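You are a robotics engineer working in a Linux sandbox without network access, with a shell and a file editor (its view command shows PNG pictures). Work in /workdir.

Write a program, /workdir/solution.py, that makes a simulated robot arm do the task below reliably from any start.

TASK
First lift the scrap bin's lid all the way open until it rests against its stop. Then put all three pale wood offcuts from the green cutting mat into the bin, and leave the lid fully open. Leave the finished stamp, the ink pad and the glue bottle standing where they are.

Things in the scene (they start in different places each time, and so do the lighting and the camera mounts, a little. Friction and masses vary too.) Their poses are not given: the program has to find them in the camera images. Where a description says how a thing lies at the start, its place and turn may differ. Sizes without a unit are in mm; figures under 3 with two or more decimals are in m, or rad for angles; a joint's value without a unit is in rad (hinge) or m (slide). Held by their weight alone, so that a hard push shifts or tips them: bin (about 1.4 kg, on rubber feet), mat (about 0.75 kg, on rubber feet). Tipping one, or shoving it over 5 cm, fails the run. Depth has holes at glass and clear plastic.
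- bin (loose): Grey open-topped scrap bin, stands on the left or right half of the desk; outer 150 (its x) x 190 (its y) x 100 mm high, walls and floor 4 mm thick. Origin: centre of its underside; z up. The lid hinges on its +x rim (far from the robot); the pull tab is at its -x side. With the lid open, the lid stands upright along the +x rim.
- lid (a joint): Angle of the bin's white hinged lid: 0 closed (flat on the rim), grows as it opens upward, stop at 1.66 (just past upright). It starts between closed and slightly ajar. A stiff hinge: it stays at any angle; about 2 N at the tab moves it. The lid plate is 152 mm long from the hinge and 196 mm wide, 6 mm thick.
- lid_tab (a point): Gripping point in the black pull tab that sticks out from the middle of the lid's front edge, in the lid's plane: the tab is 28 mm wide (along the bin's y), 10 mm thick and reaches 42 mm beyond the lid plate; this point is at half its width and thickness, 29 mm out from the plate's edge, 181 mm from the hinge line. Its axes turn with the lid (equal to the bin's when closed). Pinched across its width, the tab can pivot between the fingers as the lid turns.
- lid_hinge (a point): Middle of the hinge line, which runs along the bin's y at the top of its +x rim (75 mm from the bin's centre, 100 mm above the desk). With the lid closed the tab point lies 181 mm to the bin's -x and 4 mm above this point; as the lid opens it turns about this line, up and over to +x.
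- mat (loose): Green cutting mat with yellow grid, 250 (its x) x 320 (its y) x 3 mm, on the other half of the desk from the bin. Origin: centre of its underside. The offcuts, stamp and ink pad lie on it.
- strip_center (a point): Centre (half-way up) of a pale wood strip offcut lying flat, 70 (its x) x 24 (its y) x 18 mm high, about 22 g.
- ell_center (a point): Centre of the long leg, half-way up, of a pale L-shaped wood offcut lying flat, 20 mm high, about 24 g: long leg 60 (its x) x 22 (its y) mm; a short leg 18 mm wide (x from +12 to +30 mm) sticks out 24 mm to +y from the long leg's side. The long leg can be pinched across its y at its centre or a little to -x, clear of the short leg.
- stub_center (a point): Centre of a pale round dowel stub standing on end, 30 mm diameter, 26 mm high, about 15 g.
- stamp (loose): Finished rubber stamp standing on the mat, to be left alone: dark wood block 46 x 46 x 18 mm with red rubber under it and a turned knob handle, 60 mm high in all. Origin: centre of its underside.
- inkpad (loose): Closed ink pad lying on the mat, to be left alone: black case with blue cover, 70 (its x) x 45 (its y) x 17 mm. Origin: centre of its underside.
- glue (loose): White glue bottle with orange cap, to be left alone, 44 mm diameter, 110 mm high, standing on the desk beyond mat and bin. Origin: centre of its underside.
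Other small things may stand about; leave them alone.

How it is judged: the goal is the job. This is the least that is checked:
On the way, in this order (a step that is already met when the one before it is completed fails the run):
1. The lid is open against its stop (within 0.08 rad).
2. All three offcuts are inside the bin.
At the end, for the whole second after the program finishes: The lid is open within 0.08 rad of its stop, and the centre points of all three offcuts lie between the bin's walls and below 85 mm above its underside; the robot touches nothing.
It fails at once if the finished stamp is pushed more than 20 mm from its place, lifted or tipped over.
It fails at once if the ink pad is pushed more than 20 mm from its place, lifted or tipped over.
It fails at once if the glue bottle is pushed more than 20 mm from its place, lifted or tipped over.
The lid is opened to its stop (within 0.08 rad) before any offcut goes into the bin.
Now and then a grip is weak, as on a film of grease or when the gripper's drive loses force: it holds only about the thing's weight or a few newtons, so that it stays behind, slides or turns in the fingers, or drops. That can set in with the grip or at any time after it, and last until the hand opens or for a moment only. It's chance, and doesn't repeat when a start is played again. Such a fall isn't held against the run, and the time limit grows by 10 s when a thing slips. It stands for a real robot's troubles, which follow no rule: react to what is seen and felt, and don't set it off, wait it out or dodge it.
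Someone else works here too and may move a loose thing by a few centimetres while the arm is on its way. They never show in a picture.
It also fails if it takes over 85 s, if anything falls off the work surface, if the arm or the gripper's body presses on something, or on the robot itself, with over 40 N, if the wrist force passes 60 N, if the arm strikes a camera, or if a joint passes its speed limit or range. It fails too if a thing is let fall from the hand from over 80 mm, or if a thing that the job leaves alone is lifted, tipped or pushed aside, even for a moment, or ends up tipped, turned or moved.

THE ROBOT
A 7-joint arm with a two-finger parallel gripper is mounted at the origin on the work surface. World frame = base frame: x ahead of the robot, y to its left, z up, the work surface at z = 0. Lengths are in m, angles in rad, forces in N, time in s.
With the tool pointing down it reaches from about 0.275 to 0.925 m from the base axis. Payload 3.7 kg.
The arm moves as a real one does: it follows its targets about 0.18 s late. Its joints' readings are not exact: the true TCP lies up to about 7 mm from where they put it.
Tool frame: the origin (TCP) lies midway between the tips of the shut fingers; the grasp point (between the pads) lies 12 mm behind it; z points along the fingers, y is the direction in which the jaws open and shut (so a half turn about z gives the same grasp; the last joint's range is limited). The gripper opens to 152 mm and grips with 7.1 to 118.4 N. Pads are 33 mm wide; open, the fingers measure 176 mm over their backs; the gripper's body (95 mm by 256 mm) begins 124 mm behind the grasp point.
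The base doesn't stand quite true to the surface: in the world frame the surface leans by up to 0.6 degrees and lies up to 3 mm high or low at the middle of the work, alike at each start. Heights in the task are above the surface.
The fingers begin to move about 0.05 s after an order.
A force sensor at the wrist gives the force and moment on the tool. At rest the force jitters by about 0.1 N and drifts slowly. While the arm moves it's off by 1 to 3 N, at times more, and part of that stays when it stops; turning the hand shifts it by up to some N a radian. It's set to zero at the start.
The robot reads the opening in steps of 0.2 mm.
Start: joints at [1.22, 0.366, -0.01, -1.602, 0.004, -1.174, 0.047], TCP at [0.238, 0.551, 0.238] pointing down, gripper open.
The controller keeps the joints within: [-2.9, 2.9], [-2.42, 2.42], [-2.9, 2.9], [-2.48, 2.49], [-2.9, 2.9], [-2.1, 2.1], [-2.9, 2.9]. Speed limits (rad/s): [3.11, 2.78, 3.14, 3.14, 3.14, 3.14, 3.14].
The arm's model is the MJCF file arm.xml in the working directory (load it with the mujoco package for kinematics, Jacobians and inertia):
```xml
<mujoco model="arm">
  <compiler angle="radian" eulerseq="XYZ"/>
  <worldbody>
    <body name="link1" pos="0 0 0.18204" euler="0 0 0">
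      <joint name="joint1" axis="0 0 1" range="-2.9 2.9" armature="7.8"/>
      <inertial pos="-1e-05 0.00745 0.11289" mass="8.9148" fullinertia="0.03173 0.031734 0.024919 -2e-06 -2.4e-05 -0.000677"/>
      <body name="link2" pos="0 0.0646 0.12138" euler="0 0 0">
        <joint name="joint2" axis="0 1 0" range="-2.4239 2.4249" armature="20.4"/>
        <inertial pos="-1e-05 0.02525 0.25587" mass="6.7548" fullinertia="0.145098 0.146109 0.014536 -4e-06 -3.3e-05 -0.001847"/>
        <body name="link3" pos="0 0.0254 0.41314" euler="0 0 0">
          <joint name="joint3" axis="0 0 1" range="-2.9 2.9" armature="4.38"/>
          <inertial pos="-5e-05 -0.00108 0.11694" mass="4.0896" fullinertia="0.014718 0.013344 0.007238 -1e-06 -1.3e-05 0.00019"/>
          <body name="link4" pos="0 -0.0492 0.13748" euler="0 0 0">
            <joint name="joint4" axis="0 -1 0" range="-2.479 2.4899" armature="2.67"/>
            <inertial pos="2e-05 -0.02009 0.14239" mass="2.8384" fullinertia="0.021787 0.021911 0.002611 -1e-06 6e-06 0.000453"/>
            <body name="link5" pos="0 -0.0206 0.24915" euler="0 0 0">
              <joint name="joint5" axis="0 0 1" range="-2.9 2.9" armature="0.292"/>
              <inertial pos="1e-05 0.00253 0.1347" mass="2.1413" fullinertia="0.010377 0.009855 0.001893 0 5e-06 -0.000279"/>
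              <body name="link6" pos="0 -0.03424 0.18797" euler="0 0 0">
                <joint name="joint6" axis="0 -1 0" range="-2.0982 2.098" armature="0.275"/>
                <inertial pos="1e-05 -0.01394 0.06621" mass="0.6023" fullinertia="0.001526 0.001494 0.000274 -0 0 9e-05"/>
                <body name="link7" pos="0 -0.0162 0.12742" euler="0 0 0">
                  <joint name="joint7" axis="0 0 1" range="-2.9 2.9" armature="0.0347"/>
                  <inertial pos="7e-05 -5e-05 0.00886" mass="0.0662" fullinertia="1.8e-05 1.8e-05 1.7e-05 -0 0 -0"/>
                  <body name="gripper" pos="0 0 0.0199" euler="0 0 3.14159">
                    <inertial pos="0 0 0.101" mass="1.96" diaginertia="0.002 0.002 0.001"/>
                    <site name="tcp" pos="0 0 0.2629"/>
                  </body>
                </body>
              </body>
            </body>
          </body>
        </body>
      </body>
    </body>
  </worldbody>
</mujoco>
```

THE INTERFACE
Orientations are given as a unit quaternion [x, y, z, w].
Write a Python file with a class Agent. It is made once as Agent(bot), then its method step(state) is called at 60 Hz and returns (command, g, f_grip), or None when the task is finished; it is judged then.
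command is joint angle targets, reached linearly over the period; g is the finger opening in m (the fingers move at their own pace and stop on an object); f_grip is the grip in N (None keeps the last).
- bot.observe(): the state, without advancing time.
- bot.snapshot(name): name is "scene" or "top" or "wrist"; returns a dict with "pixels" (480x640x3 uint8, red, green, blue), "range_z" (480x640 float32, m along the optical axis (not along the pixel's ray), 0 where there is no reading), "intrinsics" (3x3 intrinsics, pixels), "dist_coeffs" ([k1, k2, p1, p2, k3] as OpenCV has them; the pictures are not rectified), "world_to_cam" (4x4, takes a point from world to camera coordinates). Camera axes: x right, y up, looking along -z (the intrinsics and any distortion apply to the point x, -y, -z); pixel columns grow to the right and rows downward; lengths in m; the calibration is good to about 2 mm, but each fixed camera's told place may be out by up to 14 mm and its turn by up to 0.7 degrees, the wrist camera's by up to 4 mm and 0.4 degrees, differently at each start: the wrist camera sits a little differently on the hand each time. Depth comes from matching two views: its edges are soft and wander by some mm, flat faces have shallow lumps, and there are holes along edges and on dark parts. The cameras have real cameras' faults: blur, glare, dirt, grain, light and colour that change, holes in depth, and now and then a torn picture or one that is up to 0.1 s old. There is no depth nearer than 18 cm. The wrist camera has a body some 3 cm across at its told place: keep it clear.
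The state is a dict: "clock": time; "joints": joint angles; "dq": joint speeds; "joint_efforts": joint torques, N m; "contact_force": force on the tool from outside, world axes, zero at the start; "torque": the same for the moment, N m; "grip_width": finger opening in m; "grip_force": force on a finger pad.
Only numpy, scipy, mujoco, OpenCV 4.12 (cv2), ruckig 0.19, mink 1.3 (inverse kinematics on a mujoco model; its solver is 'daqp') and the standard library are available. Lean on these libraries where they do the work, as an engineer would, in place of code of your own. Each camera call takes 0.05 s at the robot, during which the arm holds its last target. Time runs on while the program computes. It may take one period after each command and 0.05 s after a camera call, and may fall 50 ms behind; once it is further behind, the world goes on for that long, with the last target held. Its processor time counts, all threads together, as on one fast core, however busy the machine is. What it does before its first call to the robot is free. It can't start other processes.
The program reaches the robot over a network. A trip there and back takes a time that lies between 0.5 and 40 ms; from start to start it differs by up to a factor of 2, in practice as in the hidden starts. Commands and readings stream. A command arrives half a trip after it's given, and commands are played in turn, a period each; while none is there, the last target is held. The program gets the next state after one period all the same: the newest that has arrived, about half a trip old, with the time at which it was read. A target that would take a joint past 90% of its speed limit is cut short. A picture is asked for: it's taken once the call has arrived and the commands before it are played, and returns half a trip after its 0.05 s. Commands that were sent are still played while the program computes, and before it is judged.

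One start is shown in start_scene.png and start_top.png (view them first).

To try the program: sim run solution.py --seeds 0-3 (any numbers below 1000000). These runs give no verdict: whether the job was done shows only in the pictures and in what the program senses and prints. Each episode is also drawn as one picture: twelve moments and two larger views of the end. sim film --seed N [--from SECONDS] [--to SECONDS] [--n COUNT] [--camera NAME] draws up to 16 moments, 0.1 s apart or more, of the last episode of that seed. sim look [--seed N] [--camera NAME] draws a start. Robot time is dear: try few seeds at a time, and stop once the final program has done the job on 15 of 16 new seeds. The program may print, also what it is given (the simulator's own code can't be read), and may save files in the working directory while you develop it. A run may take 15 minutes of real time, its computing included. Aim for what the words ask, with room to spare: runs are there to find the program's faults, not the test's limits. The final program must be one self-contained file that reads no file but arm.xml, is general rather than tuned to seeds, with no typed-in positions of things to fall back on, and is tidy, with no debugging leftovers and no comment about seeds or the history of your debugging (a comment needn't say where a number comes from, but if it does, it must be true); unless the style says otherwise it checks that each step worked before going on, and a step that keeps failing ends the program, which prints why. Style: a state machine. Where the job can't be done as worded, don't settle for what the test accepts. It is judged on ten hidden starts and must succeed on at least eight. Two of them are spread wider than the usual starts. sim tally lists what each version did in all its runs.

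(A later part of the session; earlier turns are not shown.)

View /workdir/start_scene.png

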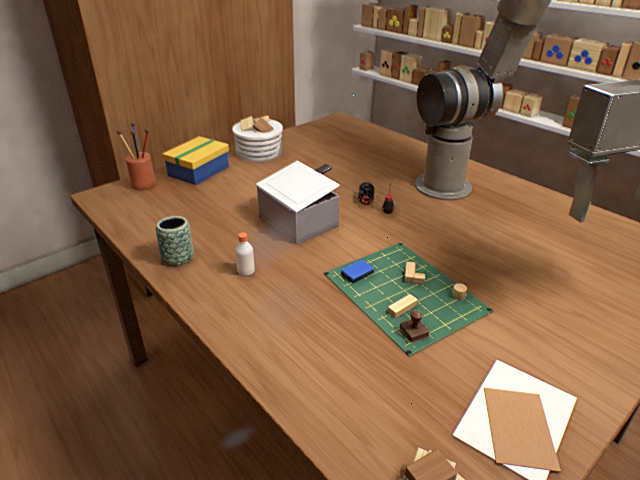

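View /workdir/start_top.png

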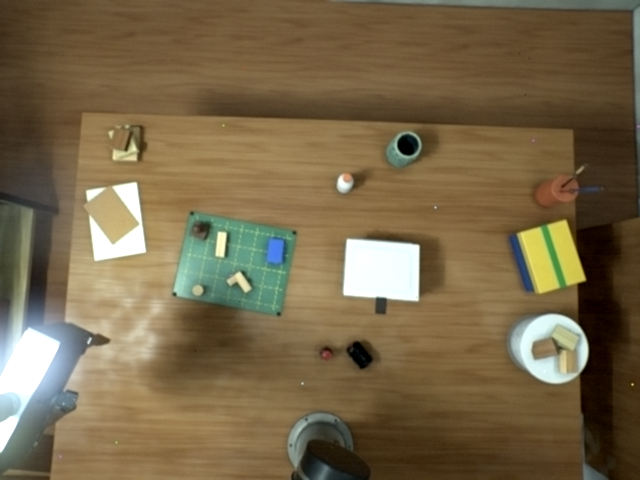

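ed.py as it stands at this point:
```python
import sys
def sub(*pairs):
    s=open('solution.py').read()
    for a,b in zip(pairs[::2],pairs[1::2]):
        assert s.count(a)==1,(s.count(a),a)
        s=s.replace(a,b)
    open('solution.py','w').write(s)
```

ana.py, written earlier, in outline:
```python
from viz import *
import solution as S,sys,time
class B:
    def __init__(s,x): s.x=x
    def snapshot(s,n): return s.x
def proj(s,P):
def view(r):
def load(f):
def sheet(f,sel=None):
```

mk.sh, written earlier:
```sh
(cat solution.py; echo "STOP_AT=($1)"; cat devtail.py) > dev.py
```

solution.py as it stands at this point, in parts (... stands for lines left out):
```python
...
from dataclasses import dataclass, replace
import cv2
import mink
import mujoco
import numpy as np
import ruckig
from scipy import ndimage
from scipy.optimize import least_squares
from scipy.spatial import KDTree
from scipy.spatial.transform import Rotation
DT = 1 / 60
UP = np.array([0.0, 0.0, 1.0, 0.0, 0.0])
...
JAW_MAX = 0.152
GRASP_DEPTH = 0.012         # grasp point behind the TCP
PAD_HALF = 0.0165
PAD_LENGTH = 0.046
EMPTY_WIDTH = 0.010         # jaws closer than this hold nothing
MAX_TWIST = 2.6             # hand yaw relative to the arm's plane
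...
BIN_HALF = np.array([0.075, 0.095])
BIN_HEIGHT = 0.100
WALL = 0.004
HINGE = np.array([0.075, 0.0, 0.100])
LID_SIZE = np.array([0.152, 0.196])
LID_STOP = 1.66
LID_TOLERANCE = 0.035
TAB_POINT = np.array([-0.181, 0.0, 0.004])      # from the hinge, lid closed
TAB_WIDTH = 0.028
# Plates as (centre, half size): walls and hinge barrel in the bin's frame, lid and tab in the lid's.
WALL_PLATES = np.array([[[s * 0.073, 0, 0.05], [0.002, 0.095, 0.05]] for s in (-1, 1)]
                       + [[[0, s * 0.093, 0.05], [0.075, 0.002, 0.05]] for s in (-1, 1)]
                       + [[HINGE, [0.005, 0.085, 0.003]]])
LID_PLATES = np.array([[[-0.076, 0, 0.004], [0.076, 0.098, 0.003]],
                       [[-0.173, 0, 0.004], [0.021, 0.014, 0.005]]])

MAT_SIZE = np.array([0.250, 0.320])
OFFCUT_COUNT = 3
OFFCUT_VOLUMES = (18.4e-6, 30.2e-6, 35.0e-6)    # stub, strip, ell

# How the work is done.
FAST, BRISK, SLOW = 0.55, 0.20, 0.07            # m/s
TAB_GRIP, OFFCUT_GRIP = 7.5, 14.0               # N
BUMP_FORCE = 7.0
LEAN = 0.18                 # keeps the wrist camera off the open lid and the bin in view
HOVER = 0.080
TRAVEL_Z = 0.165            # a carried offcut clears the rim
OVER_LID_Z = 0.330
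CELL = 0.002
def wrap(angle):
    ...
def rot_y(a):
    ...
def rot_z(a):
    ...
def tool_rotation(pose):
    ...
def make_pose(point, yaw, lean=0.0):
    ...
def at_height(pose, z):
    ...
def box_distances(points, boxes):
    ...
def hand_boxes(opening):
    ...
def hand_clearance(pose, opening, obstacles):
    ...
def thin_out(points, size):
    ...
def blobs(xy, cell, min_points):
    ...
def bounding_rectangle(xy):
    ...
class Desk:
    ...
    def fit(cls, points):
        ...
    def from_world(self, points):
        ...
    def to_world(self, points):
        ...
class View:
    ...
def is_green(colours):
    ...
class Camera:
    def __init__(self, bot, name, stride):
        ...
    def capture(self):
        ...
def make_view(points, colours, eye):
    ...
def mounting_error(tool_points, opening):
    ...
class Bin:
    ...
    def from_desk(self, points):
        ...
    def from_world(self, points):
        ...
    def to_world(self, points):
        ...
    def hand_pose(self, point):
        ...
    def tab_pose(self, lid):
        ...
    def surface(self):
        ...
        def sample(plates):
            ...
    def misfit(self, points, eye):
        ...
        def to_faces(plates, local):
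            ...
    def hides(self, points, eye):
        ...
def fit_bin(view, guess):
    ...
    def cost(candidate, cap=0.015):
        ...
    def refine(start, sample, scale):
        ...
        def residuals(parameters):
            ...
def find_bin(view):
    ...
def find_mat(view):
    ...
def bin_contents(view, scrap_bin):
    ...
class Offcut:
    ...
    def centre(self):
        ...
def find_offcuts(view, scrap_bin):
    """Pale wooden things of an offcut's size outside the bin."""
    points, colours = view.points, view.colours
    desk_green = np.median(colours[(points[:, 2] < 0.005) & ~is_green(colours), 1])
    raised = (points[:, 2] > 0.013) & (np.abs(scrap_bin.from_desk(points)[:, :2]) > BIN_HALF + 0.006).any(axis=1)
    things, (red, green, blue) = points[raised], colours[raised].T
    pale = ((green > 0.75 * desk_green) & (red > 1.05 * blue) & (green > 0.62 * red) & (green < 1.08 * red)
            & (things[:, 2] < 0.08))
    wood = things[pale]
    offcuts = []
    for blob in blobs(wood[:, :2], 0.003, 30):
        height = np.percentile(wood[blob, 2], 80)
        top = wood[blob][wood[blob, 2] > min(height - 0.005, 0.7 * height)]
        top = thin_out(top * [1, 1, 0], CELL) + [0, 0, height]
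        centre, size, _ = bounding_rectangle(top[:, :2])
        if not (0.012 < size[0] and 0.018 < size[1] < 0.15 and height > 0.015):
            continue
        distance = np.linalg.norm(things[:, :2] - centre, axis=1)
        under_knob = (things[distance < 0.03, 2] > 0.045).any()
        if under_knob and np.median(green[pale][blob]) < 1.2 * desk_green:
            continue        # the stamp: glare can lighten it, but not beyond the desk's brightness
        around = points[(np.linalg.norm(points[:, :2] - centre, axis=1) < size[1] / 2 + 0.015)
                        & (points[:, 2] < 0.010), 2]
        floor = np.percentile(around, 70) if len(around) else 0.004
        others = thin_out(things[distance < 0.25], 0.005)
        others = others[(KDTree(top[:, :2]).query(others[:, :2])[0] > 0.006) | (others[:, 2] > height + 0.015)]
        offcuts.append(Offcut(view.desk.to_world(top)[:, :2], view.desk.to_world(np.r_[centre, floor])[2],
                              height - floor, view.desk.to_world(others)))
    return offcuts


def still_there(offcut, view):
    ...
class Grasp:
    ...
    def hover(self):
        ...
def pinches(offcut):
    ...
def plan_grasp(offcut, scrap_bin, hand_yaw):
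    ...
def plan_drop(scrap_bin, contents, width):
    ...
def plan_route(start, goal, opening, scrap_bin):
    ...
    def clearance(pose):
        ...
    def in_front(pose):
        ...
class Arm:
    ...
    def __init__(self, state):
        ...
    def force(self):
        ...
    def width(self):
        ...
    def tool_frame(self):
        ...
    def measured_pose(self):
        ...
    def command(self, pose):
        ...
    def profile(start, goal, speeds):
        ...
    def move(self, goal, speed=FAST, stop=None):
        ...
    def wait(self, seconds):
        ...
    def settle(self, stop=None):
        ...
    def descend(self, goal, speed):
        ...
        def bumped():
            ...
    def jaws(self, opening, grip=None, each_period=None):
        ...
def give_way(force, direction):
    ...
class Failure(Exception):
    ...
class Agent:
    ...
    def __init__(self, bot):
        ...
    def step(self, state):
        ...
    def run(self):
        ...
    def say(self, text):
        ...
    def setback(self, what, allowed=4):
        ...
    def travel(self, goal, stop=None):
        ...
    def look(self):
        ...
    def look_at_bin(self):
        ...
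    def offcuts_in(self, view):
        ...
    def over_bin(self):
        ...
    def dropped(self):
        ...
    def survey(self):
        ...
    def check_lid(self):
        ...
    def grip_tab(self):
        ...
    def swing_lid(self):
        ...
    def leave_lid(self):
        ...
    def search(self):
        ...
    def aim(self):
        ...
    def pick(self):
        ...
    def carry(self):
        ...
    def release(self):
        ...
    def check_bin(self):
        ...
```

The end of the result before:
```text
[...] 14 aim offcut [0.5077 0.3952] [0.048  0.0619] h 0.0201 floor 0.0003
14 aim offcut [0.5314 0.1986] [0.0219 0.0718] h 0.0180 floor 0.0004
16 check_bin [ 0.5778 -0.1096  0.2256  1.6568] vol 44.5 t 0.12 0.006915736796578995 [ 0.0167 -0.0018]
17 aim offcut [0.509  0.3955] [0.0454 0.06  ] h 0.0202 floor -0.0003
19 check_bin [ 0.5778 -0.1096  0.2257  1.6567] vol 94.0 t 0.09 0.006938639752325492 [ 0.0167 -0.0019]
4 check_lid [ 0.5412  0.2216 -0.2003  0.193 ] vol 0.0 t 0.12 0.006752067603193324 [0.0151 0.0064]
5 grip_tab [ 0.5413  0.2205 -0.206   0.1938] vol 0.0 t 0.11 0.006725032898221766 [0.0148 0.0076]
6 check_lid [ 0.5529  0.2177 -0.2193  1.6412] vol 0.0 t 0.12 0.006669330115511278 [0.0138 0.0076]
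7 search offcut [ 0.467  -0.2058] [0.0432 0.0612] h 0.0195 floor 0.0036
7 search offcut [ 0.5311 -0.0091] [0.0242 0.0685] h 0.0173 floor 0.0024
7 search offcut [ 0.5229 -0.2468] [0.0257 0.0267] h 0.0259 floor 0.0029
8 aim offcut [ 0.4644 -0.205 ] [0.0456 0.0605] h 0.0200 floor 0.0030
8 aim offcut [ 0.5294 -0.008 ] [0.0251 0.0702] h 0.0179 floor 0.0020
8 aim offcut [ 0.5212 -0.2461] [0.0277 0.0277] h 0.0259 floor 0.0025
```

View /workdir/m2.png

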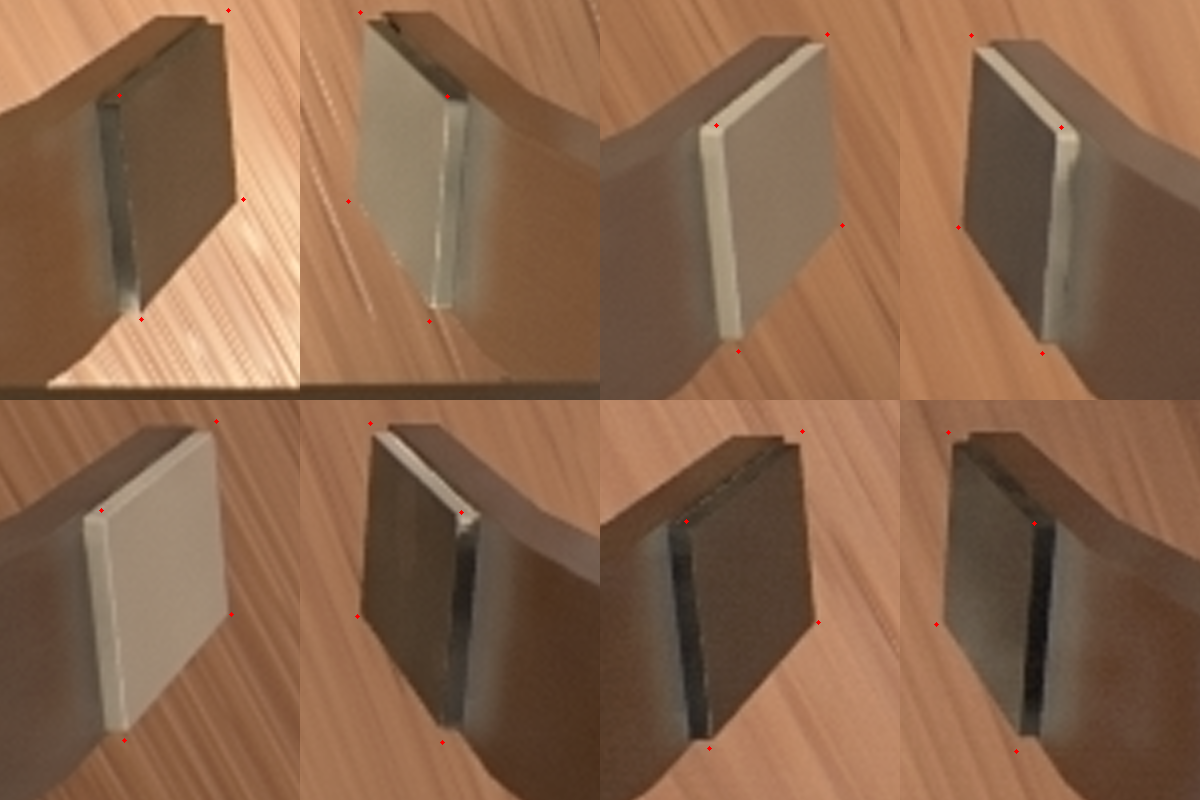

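```bash
cd /workdir; export OPENBLAS_NUM_THREADS=1; cat > e3.py <<'E'
from ed import sub
sub('''        under_knob = (things[distance < 0.03, 2] > 0.045).any()
        if under_knob and np.median(green[pale][blob]) < 1.2 * desk_green:
            continue        # the stamp: glare can lighten it, but not beyond the desk's brightness
''','''        # Glare can lighten the stamp, so next to anything tall only what is clearly bright counts.
        tallest = things[distance < 0.03, 2].max(initial=0)
        if tallest > 0.078 or (tallest > 0.045 and np.median(green[pale][blob]) < 1.2 * desk_green):
            continue
''')
E
python e3.py; cat > t4.py <<'E'
from ana import *
T=[]
for f,i in (('88955107',7),('92178953',5)):
  r=load(f'data/run_{f}.pkl')['shots'][i];v=view(r);b=S.fit_bin(v,S.Bin(v.desk,*r['bin']));s=r['shot'];sh=fk(r['state']['joints'])[:3,:3]@r['mounting']
  im=cv2.resize(bgr(s),None,fx=3,fy=3,interpolation=cv2.INTER_CUBIC)
  for c,h in S.LID_PLATES:
    P=b.to_world((c+h*np.array([[1,1,1],[1,-1,1],[-1,-1,1],[-1,1,1]]))@S.rot_y(b.lid).T+S.HINGE)+sh
    cv2.polylines(im,[(proj(s,P)*3+1).astype(int)],True,(0,0,255))
  T.append(im[120:1000,450:1350])
cv2.imwrite('m2.png',np.hstack(T))
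E
python t4.py
```

View /workdir/m2.png

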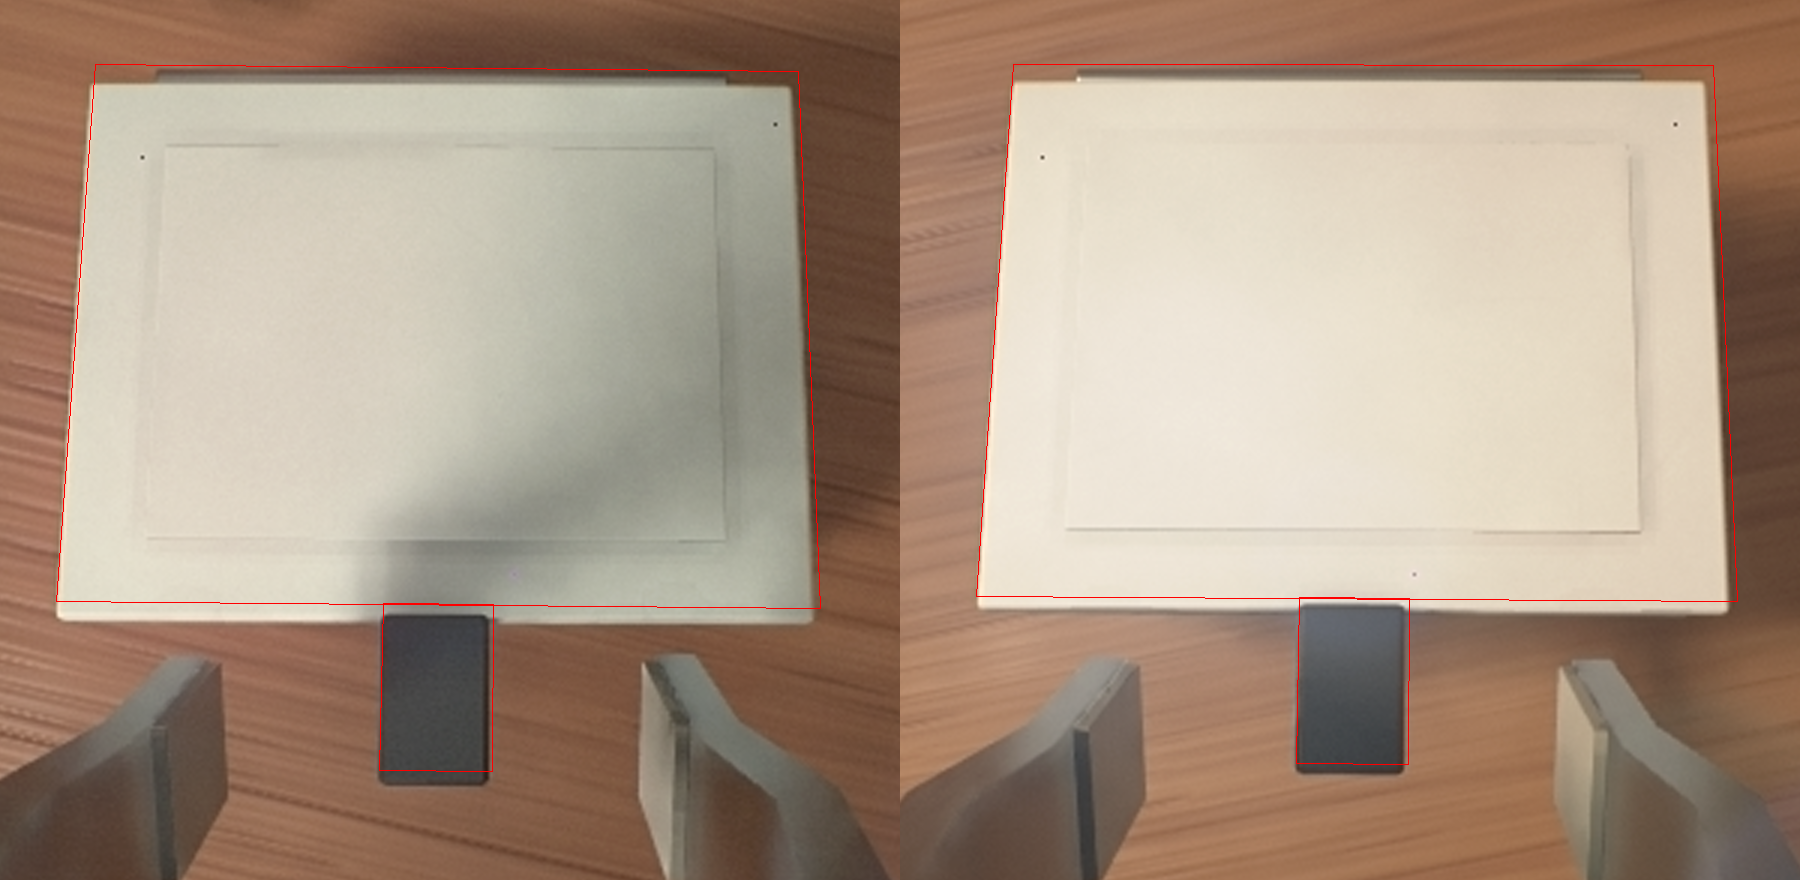

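```bash
cd /workdir; export OPENBLAS_NUM_THREADS=1; cat > e4.py <<'E'
from ed import sub
sub('''LID_PLATES = np.array([[[-0.076, 0, 0.004], [0.076, 0.098, 0.003]],
''','''LID_PLATES = np.array([[[-0.076, 0, 0.004], [0.076, 0.098, 0.003]],
                       [[-0.076, 0, 0.005], [0.056, 0.078, 0.004]],
''',"walls and hinge barrel in the bin's frame, lid and tab in the lid's.","walls and hinge barrel in the bin's frame;\n# the lid, its raised panel and the tab in the lid's.")
E
python e4.py; python t4.py;python ana.py 88955107 6 7 8; python ana.py 92178953 4 5 6; sh mk.sh ""; sim run dev.py --seeds 2-5
```

View /workdir/m2.png

```text
6 check_lid [ 0.5856 -0.108   0.2253  0.1846] vol 0.0 t 0.19 0.005134655380640682 [ 0.016 -0.001]
7 grip_tab [ 0.5853 -0.1085  0.224   0.1854] vol 0.0 t 0.11 0.005529739725143753 [ 0.0158 -0.0009]
8 check_lid [ 0.5785 -0.1094  0.2261  1.6565] vol 0.0 t 0.10 0.005506853813385724 [ 0.0159 -0.0015]
4 check_lid [ 0.5392  0.2215 -0.2037  0.1899] vol 0.0 t 0.17 0.006752067603193324 [0.0151 0.0064]
5 grip_tab [ 0.538   0.2214 -0.2056  0.1919] vol 0.0 t 0.16 0.006725032898221766 [0.0148 0.0076]
6 check_lid [ 0.5529  0.2177 -0.2193  1.6412] vol 0.0 t 0.13 0.006669330115511278 [0.0138 0.0076]
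seed 2: ran (60.91 s, 0.12 s of it while the program computed)
  peaks (forces smoothed over 0.04 s; joint_speed as a share of its limit): {'wrist_N': 16.83, 'joint_speed': 0.71}; upsets: ['bin was moved 19 mm at 4.4 s']
  printed:
    data/run_94599936.pkl
    [  2.9 s] lid at 0.19 rad
    [  4.9 s] the bin has moved
    [ 16.0 s] lid at 1.66 rad
    [ 18.3 s] 3 offcut(s) in sight
    [ 31.3 s] 1 in the bin (32 cm3), lid at 1.66 rad
    [ 45.8 s] 2 in the bin (62 cm3), lid at 1.66 rad
    [ 59.4 s] 3 in the bin (81 cm3), lid at 1.66 rad
    [ 59.4 s] done: the lid is open and the offcuts are in the bin
    survey@0.0 check_lid@0.0 grip_tab@2.9 grip_tab@4.9 swing_lid@7.8 leave_lid@13.6 check_lid@14.7 search@16.0 aim@18.3 pick@20.1 carry@24.6 release@26.9 check_bin@30.4 aim@31.3 pick@34.0 carry@39.1 release@41.1 check_bin@44.5 aim@45.8 pick@48.5 carry@52.9 release@55.3 check_bin@58.5
    mount [-3.1  0.2  0.4]
seed 3: ran (58.92 s, 0.22 s of it while the program computed)
  peaks (forces smoothed over 0.04 s; joint_speed as a share of its limit): {'wrist_N': 7.39, 'joint_speed': 0.63}; upsets: ['bin was moved 25 mm at 2.4 s']
  printed:
    data/run_94599680.pkl
    [  3.6 s] lid at 0.06 rad
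    [ 16.4 s] lid at 1.66 rad
    [ 18.7 s] 3 offcut(s) in sight
    [ 31.1 s] 1 in the bin (30 cm3), lid at 1.66 rad
    [ 44.8 s] 2 in the bin (45 cm3), lid at 1.66 rad
    [ 57.5 s] 3 in the bin (87 cm3), lid at 1.66 rad
    [ 57.5 s] done: the lid is open and the offcuts are in the bin
    survey@0.0 check_lid@0.0 grip_tab@3.6 swing_lid@7.5 leave_lid@13.6 check_lid@14.7 search@16.4 aim@18.7 pick@20.6 carry@25.0 release@26.8 check_bin@30.1 aim@31.1 pick@33.7 carry@38.1 release@40.3 check_bin@43.5 aim@44.8 pick@47.2 carry@51.6 release@53.3 check_bin@56.5
    mount [-0.4 -0.6 -2.2]
seed 4: ran (71.37 s, 0.17 s of it while the program computed)
  peaks (forces smoothed over 0.04 s; joint_speed as a share of its limit): {'wrist_N': 7.53, 'joint_speed': 0.74}
  printed:
    data/run_94601048.pkl
    [  3.0 s] lid at 0.09 rad
    [ 15.5 s] lid at 1.65 rad
    [ 17.9 s] 3 offcut(s) in sight
    [ 23.4 s] the fingers do not hold the offcut
    [ 37.0 s] 1 in the bin (35 cm3), lid at 1.65 rad
    [ 43.4 s] the fingers do not hold the offcut
    [ 56.8 s] 2 in the bin (50 cm3), lid at 1.65 rad
    [ 69.9 s] 3 in the bin (89 cm3), lid at 1.65 rad
    [ 69.9 s] done: the lid is open and the offcuts are in the bin
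    survey@0.0 check_lid@0.0 grip_tab@3.0 swing_lid@7.1 leave_lid@13.1 check_lid@14.2 search@15.5 aim@17.9 pick@19.7 aim@24.3 pick@25.8 carry@30.4 release@32.6 check_bin@35.9 aim@37.0 pick@39.6 aim@43.9 pick@45.4 carry@49.8 release@52.2 check_bin@55.6 aim@56.8 pick@59.1 carry@63.5 release@65.7 check_bin@68.9
    mount [-0.2 -0.6  4. ]
seed 5: ran (64.47 s, 0.22 s of it while the program computed)
  peaks (forces smoothed over 0.04 s; joint_speed as a share of its limit): {'wrist_N': 7.9, 'joint_speed': 0.76}
  printed:
    data/run_94600013.pkl
    [  3.6 s] lid at 0.06 rad
    [ 16.5 s] lid at 1.66 rad
    [ 19.0 s] 3 offcut(s) in sight
    [ 31.8 s] 1 in the bin (29 cm3), lid at 1.66 rad
    [ 34.8 s] the offcut needs another approach
    [ 48.7 s] 2 in the bin (46 cm3), lid at 1.66 rad
    [ 63.0 s] 3 in the bin (89 cm3), lid at 1.66 rad
    [ 63.0 s] done: the lid is open and the offcuts are in the bin
    survey@0.0 check_lid@0.0 grip_tab@3.6 swing_lid@7.6 leave_lid@13.7 check_lid@14.7 search@16.5 aim@19.0 pick@20.8 carry@25.3 release@27.6 check_bin@30.9 aim@31.8 pick@37.2 carry@41.7 release@44.3 check_bin@47.5 aim@48.7 pick@51.4 carry@55.9 release@58.7 check_bin@62.0
    mount [1.9 0.4 1.8]
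seed 2 drawn, picture: /workdir/pics/film_11_2.png
seed 3 drawn, picture: /workdir/pics/film_11_3.png
seed 4 drawn, picture: /workdir/pics/film_11_4.png
seed 5 drawn, picture: /workdir/pics/film_11_5.png
4 run
```

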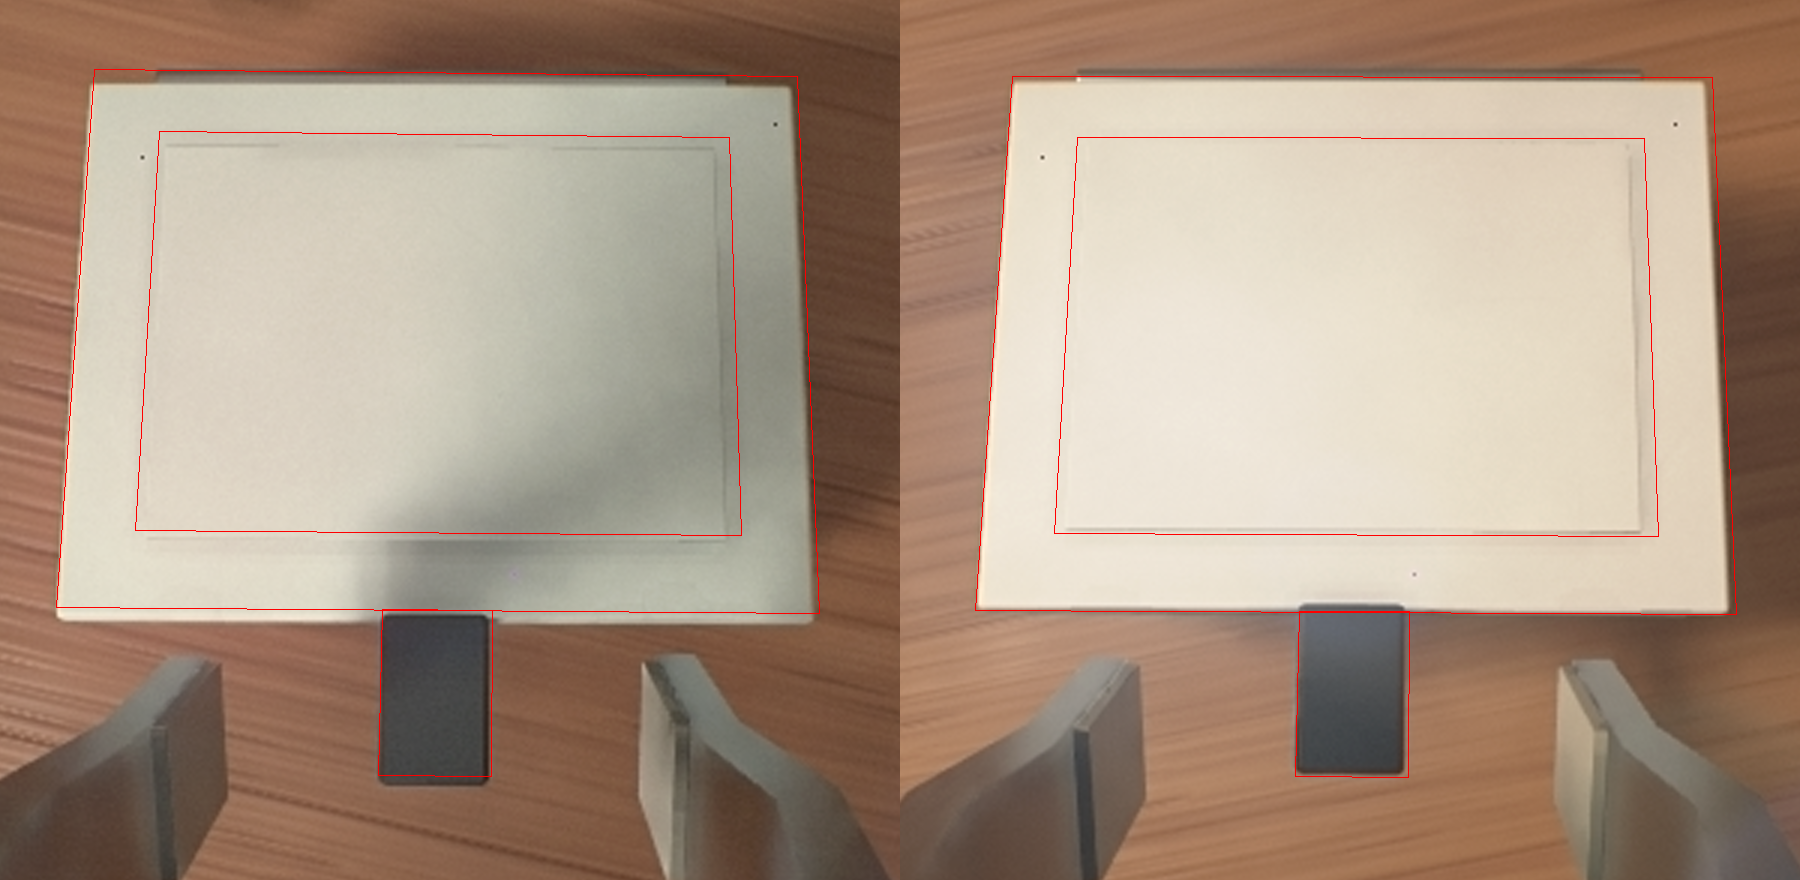

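```bash
cd /workdir; export OPENBLAS_NUM_THREADS=1; python ana.py 94601048; python ana.py 94601048 log 21.5 24 5;python ana.py 94601048 log 42 44 5; cat > pk.py <<'E'
from ana import *
for f in sys.argv[1:]:
    L=load(f'data/run_{f}.pkl')['log'];o=[];cur=None
    for st,s,p,_,l in L:
        F=np.linalg.norm(s['contact_force'])
        if st!=cur: o.append([st,0,0]);cur=st
        if F>o[-1][1]: o[-1][1:]=F,s['clock']
    print(f,' '.join(f'{a}:{b:.0f}@{c:.1f}' for a,b,c in o if b>5.5))
E
python pk.py 94599936 94599680 94601048 94600013
```

View /workdir/m.png

```text
4 check_lid [ 0.5662  0.1563 -0.2085  0.0865] vol 0.0 t 0.18 0.004040328549976177 [0.0172 0.003 ]
5 grip_tab [ 0.5665  0.1567 -0.2085  0.0869] vol 0.0 t 0.12 0.004983373030880902 [0.0166 0.0036]
6 grip_tab [ 0.5669  0.156  -0.2139  0.087 ] vol 0.0 t 0.12 0.005236402037675425 [0.0165 0.0038]
7 check_lid [ 0.5624  0.1581 -0.1993  1.655 ] vol 0.0 t 0.10 0.004341460768351859 [0.0172 0.003 ]
8 search offcut [ 0.5042 -0.2   ] [0.0404 0.0623] h 0.0192 floor -0.0002
8 search offcut [ 0.5159 -0.2944] [0.0253 0.0261] h 0.0258 floor -0.0010
8 search offcut [ 0.5362 -0.1037] [0.0245 0.0706] h 0.0180 floor -0.0006
9 aim offcut [ 0.5041 -0.2018] [0.0459 0.0609] h 0.0202 floor 0.0011
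9 aim offcut [ 0.5357 -0.1049] [0.0247 0.0705] h 0.0183 floor 0.0008
10 pick offcut [ 0.5051 -0.2   ] [0.0386 0.0593] h 0.0203 floor 0.0015
10 pick offcut [ 0.5153 -0.2951] [0.0273 0.028 ] h 0.0261 floor 0.0013
10 pick offcut [ 0.5477 -0.1   ] [0.0236 0.0454] h 0.0183 floor 0.0012
11 aim offcut [ 0.5029 -0.2006] [0.0447 0.062 ] h 0.0202 floor 0.0012
11 aim offcut [ 0.5162 -0.2947] [0.0249 0.0285] h 0.0262 floor 0.0008
11 aim offcut [ 0.5363 -0.1054] [0.0247 0.071 ] h 0.0184 floor 0.0008
12 pick offcut [ 0.5035 -0.1987] [0.0386 0.0598] h 0.0201 floor 0.0017
12 pick offcut [ 0.5155 -0.2947] [0.0275 0.0276] h 0.0261 floor 0.0013
12 pick offcut [ 0.5457 -0.1008] [0.0257 0.0495] h 0.0182 floor 0.0012
13 carry [ 0.5621  0.1574 -0.1994  1.655 ] vol 0.0 t 0.10 0.005576815256533943 [0.017  0.0037]
14 check_bin [ 0.5619  0.1575 -0.1993  1.6549] vol 34.8 t 0.10 0.006124800464219946 [0.0178 0.0036]
15 aim offcut [ 0.5152 -0.2941] [0.027  0.0276] h 0.0262 floor 0.0009
15 aim offcut [ 0.556  -0.0955] [0.0263 0.0284] h 0.0180 floor 0.0014
16 pick offcut [ 0.5158 -0.2942] [0.0275 0.0281] h 0.0262 floor 0.0014
16 pick offcut [ 0.5449 -0.1011] [0.0244 0.0573] h 0.0180 floor 0.0020
17 aim offcut [ 0.5127 -0.292 ] [0.0273 0.0274] h 0.0260 floor 0.0011
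17 aim offcut [ 0.5553 -0.0962] [0.0242 0.031 ] h 0.0180 floor 0.0014
18 pick offcut [ 0.5133 -0.2918] [0.027  0.0273] h 0.0261 floor 0.0014
18 pick offcut [ 0.5532 -0.098 ] [0.024 0.042] h 0.0180 floor 0.0019
19 carry [ 0.5621  0.1574 -0.1988  1.6539] vol 36.6 t 0.11 0.005505382413205747 [0.0169 0.0037]
20 check_bin [ 0.5619  0.1576 -0.1992  1.6542] vol 50.4 t 0.11 0.006324572283995472 [0.0183 0.0035]
21 aim offcut [ 0.5366 -0.105 ] [0.0239 0.0696] h 0.0184 floor 0.0005
22 pick offcut [ 0.536  -0.1054] [0.0241 0.0679] h 0.0183 floor 0.0010
23 carry [ 0.5621  0.1575 -0.1993  1.6548] vol 53.5 t 0.10 0.005258988813854906 [0.0167 0.0037]
24 check_bin [ 0.5619  0.1577 -0.1994  1.6543] vol 88.8 t 0.09 0.006374491028124864 [0.0183 0.0036]
21.56 pick       [ 0.519 -0.199  0.034 -0.179  0.   ] err [ 0. -0.  1.] F [-0.2  0.7  0.4] w 0.0715 g 0.0 lid 1.655
21.64 pick       [ 0.519 -0.199  0.03  -0.179  0.   ] err [ 0.1 -0.   5.3] F [-0.2  0.6  0.1] w 0.0715 g 0.0 lid 1.655
21.73 pick       [ 0.519 -0.199  0.024 -0.179  0.   ] err [ 0.5 -0.2 10.7] F [-0.2  0.5  1.1] w 0.0715 g 0.0 lid 1.655
21.81 pick       [ 0.519 -0.199  0.018 -0.179  0.   ] err [ 0.9 -0.3 13.9] F [-0.3  0.5  1.2] w 0.0715 g 0.0 lid 1.655
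21.89 pick       [ 0.519 -0.199  0.012 -0.179  0.   ] err [ 0.6 -0.2 14.6] F [-0.2  0.7  0.2] w 0.0715 g 0.0 lid 1.655
21.98 pick       [ 0.519 -0.199  0.008 -0.179  0.   ] err [ 0.2 -0.  12.6] F [-0.1  0.3  1.4] w 0.0715 g 0.0 lid 1.655
22.06 pick       [ 0.519 -0.199  0.008 -0.179  0.   ] err [-0.2  0.1  7.5] F [0.5 1.5 0. ] w 0.0715 g 0.0 lid 1.655
22.14 pick       [ 0.519 -0.199  0.008 -0.179  0.   ] err [-0.6  0.2  2.9] F [ 0.2  0.4 -0.8] w 0.0715 g 0.0 lid 1.655
22.23 pick       [ 0.519 -0.199  0.008 -0.179  0.   ] err [-0.7  0.2  0.6] F [ 0.6  1.  -0.8] w 0.0715 g 0.0 lid 1.655
22.31 pick       [ 0.519 -0.199  0.008 -0.179  0.   ] err [-0.3  0.1  0.1] F [ 0.6  0.9 -0.3] w 0.0715 g 0.0 lid 1.655
22.39 pick       [ 0.519 -0.199  0.008 -0.179  0.   ] err [-0.   0.   0.1] F [0.6 0.7 0.2] w 0.0715 g 0.0 lid 1.655
22.48 pick       [ 0.519 -0.199  0.008 -0.179  0.   ] err [ 0.  -0.   0.1] F [ 0.3  0.8 -0. ] w 0.0715 g 0.0 lid 1.655
22.56 pick       [ 0.519 -0.199  0.008 -0.179  0.   ] err [ 0. -0.  0.] F [0.  0.7 0. ] w 0.0610 g 0.0 lid 1.655
22.64 pick       [ 0.519 -0.199  0.008 -0.179  0.   ] err [ 0. -0.  0.] F [ 0.1  0.7 -0.1] w 0.0435 g 0.0 lid 1.655
22.73 pick       [ 0.519 -0.199  0.008 -0.179  0.   ] err [ 0. -0.  0.] F [0.3 0.7 0.1] w 0.0248 g 0.0 lid 1.655
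22.81 pick       [ 0.519 -0.199  0.008 -0.179  0.   ] err [ 0. -0.  0.] F [0.1 0.7 0.3] w 0.0219 g 14.0 lid 1.655
22.89 pick       [ 0.519 -0.199  0.008 -0.179  0.   ] err [ 0.  -0.  -0.1] F [0.2 0.6 0.3] w 0.0219 g 14.0 lid 1.655
22.98 pick       [ 0.519 -0.199  0.01  -0.179  0.   ] err [ 0.  -0.  -2.3] F [0.3 0.6 0.3] w 0.0221 g 3.4 lid 1.655
23.06 pick       [ 0.519 -0.199  0.016 -0.179  0.   ] err [ 0.  -0.  -8.6] F [0.2 0.9 0.1] w 0.0221 g 0.6 lid 1.655
23.14 pick       [ 0.519 -0.199  0.027 -0.179  0.   ] err [  0.  -0. -19.] F [0.2 0.7 0.1] w 0.0221 g 0.6 lid 1.655
23.23 pick       [ 0.519 -0.199  0.041 -0.179  0.   ] err [ -2.9   0.9 -32.2] F [ 0.9  1.1 -1.1] w 0.0221 g 0.6 lid 1.655
23.31 pick       [ 0.519 -0.199  0.058 -0.179  0.   ] err [ -7.2   2.3 -41.8] F [-0.8  1.4 -2.7] w 0.0221 g 0.5 lid 1.655
23.39 pick       [ 0.519 -0.199  0.074 -0.179  0.   ] err [ -6.5   2.1 -44.8] F [ 0.4  0.2 -1.2] w 0.0138 g 0.0 lid 1.655
23.48 pick       [ 0.519 -0.199  0.074 -0.179  0.   ] err [ -4.7   1.5 -28.5] F [ 0.2 -0.2  0.2] w 0.0023 g 0.0 lid 1.655
23.56 pick       [ 0.519 -0.199  0.074 -0.179  0.   ] err [ -3.2   1.  -14. ] F [0.3 1.  1.1] w 0.0131 g 0.0 lid 1.655
23.64 pick       [ 0.519 -0.199  0.074 -0.179  0.   ] err [-1.8  0.6 -5.7] F [0.4 0.6 1.3] w 0.0306 g 0.0 lid 1.655
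23.73 pick       [ 0.519 -0.199  0.074 -0.179  0.   ] err [-1.3  0.4 -2.7] F [0.4 0.3 1. ] w 0.0492 g 0.0 lid 1.655
23.81 pick       [ 0.519 -0.199  0.074 -0.179  0.   ] err [-1.4  0.4 -2. ] F [-0.1  0.1  0.1] w 0.0660 g 0.0 lid 1.655
23.89 pick       [ 0.519 -0.199  0.074 -0.179  0.   ] err [-1.2  0.4 -1.8] F [-0.   0.5  0.2] w 0.0706 g 0.0 lid 1.655
23.98 pick       [ 0.519 -0.199  0.077 -0.179  0.   ] err [-1.   0.3 -3.8] F [ 0.   0.3 -0.1] w 0.0715 g 0.0 lid 1.655
42.03 pick       [ 0.515 -0.294  0.007 -0.277  0.   ] err [-0.7  0.   2.9] F [-0.2  0.8 -0.4] w 0.0761 g 0.0 lid 1.655
42.12 pick       [ 0.515 -0.294  0.007 -0.277  0.   ] err [-0.8  0.1  0.6] F [ 0.   0.3 -0.3] w 0.0761 g 0.0 lid 1.655
42.20 pick       [ 0.515 -0.294  0.007 -0.277  0.   ] err [-0.5 -0.1  0.1] F [0.  0.2 0.1] w 0.0761 g 0.0 lid 1.655
42.28 pick       [ 0.515 -0.294  0.007 -0.277  0.   ] err [-0.2 -0.2  0.1] F [0.3 0.3 0.4] w 0.0761 g 0.0 lid 1.655
42.37 pick       [ 0.515 -0.294  0.007 -0.277  0.   ] err [-0.1 -0.3  0.1] F [0.1 0.6 0.4] w 0.0761 g 0.0 lid 1.655
42.45 pick       [ 0.515 -0.294  0.007 -0.277  0.   ] err [-0.1 -0.3  0. ] F [0.3 0.5 0. ] w 0.0653 g 0.0 lid 1.655
42.53 pick       [ 0.515 -0.294  0.007 -0.277  0.   ] err [-0.1 -0.3  0. ] F [0.3 0.5 0.1] w 0.0478 g 0.0 lid 1.655
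42.62 pick       [ 0.515 -0.294  0.007 -0.277  0.   ] err [-0.1 -0.3  0. ] F [0. 0. 1.] w 0.0297 g 16.0 lid 1.655
42.70 pick       [ 0.515 -0.294  0.007 -0.277  0.   ] err [-0.1 -0.2  0. ] F [0.3 0.6 0.6] w 0.0297 g 14.0 lid 1.655
42.78 pick       [ 0.515 -0.294  0.008 -0.277  0.   ] err [-0.1 -0.2 -0.3] F [0.2 0.5 0.4] w 0.0297 g 14.0 lid 1.655
42.87 pick       [ 0.515 -0.294  0.011 -0.277  0.   ] err [-0.1 -0.2 -3.2] F [0.4 0.4 0.3] w 0.0299 g 0.8 lid 1.655
42.95 pick       [ 0.515 -0.294  0.018 -0.277  0.   ] err [ -0.1  -0.3 -10.3] F [0.2 0.5 0.3] w 0.0299 g 0.4 lid 1.655
43.03 pick       [ 0.515 -0.294  0.029 -0.277  0.   ] err [ -0.2  -0.2 -21.6] F [ 1.1 -0.1  0.2] w 0.0299 g 0.4 lid 1.655
43.12 pick       [ 0.515 -0.294  0.044 -0.277  0.   ] err [ -3.5   1.5 -34.9] F [ 0.9  0.7 -2.5] w 0.0299 g 0.4 lid 1.655
43.20 pick       [ 0.515 -0.294  0.061 -0.277  0.   ] err [ -7.1   3.3 -43.5] F [-2.4  1.  -3.8] w 0.0299 g 0.4 lid 1.655
43.28 pick       [ 0.515 -0.294  0.077 -0.277  0.   ] err [ -5.7   2.6 -45.3] F [ 0.2 -1.5 -1.4] w 0.0274 g 0.0 lid 1.655
43.37 pick       [ 0.515 -0.294  0.091 -0.277  0.   ] err [ -3.9   1.6 -41.7] F [ 1.1 -0.5  0.3] w 0.0076 g 0.0 lid 1.655
43.45 pick       [ 0.515 -0.294  0.091 -0.277  0.   ] err [ -3.4   1.4 -25.1] F [-0.5  0.8  1.6] w 0.0028 g 0.0 lid 1.655
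43.53 pick       [ 0.515 -0.294  0.091 -0.277  0.   ] err [ -2.3   0.8 -11.6] F [ 0.4 -0.4  1.9] w 0.0159 g 0.0 lid 1.655
43.62 pick       [ 0.515 -0.294  0.091 -0.277  0.   ] err [-1.3  0.4 -4.6] F [0.3 0.5 1.3] w 0.0336 g 0.0 lid 1.655
43.70 pick       [ 0.515 -0.294  0.091 -0.277  0.   ] err [-1.2  0.3 -2.4] F [0.2 0.9 0.4] w 0.0522 g 0.0 lid 1.655
43.78 pick       [ 0.515 -0.294  0.091 -0.277  0.   ] err [-1.   0.7 -2. ] F [ 0.8  0.8 -0.4] w 0.0697 g 0.0 lid 1.655
43.87 aim        [ 0.515 -0.294  0.091 -0.277  0.   ] err [-0.8  0.8 -1.8] F [ 0.4  0.4 -0.5] w 0.0750 g 0.0 lid 1.655
43.95 aim        [ 0.515 -0.294  0.095 -0.277  0.   ] err [-0.5  0.7 -5.9] F [ 0.6  0.7 -0.1] w 0.0784 g 0.0 lid 1.655
94599936 check_lid:6@1.4 swing_lid:8@10.4 search:6@16.9 carry:6@25.1 pick:19@38.0 carry:6@53.3
94599680 check_lid:7@0.8 swing_lid:8@9.7 leave_lid:6@13.6 carry:6@25.9 check_bin:6@30.4 carry:6@39.2 release:6@40.6 aim:6@46.1 check_bin:6@56.8
94601048 swing_lid:9@9.9 search:8@16.6 carry:6@31.5 carry:6@51.0 aim:8@57.9 carry:8@64.4
94600013 check_lid:6@1.0 grip_tab:9@7.4 swing_lid:9@11.8 aim:6@19.4 carry:6@25.7 check_bin:6@31.2 aim:6@35.3 check_bin:6@47.8 aim:6@49.5 carry:7@57.2 check_bin:6@62.3
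```

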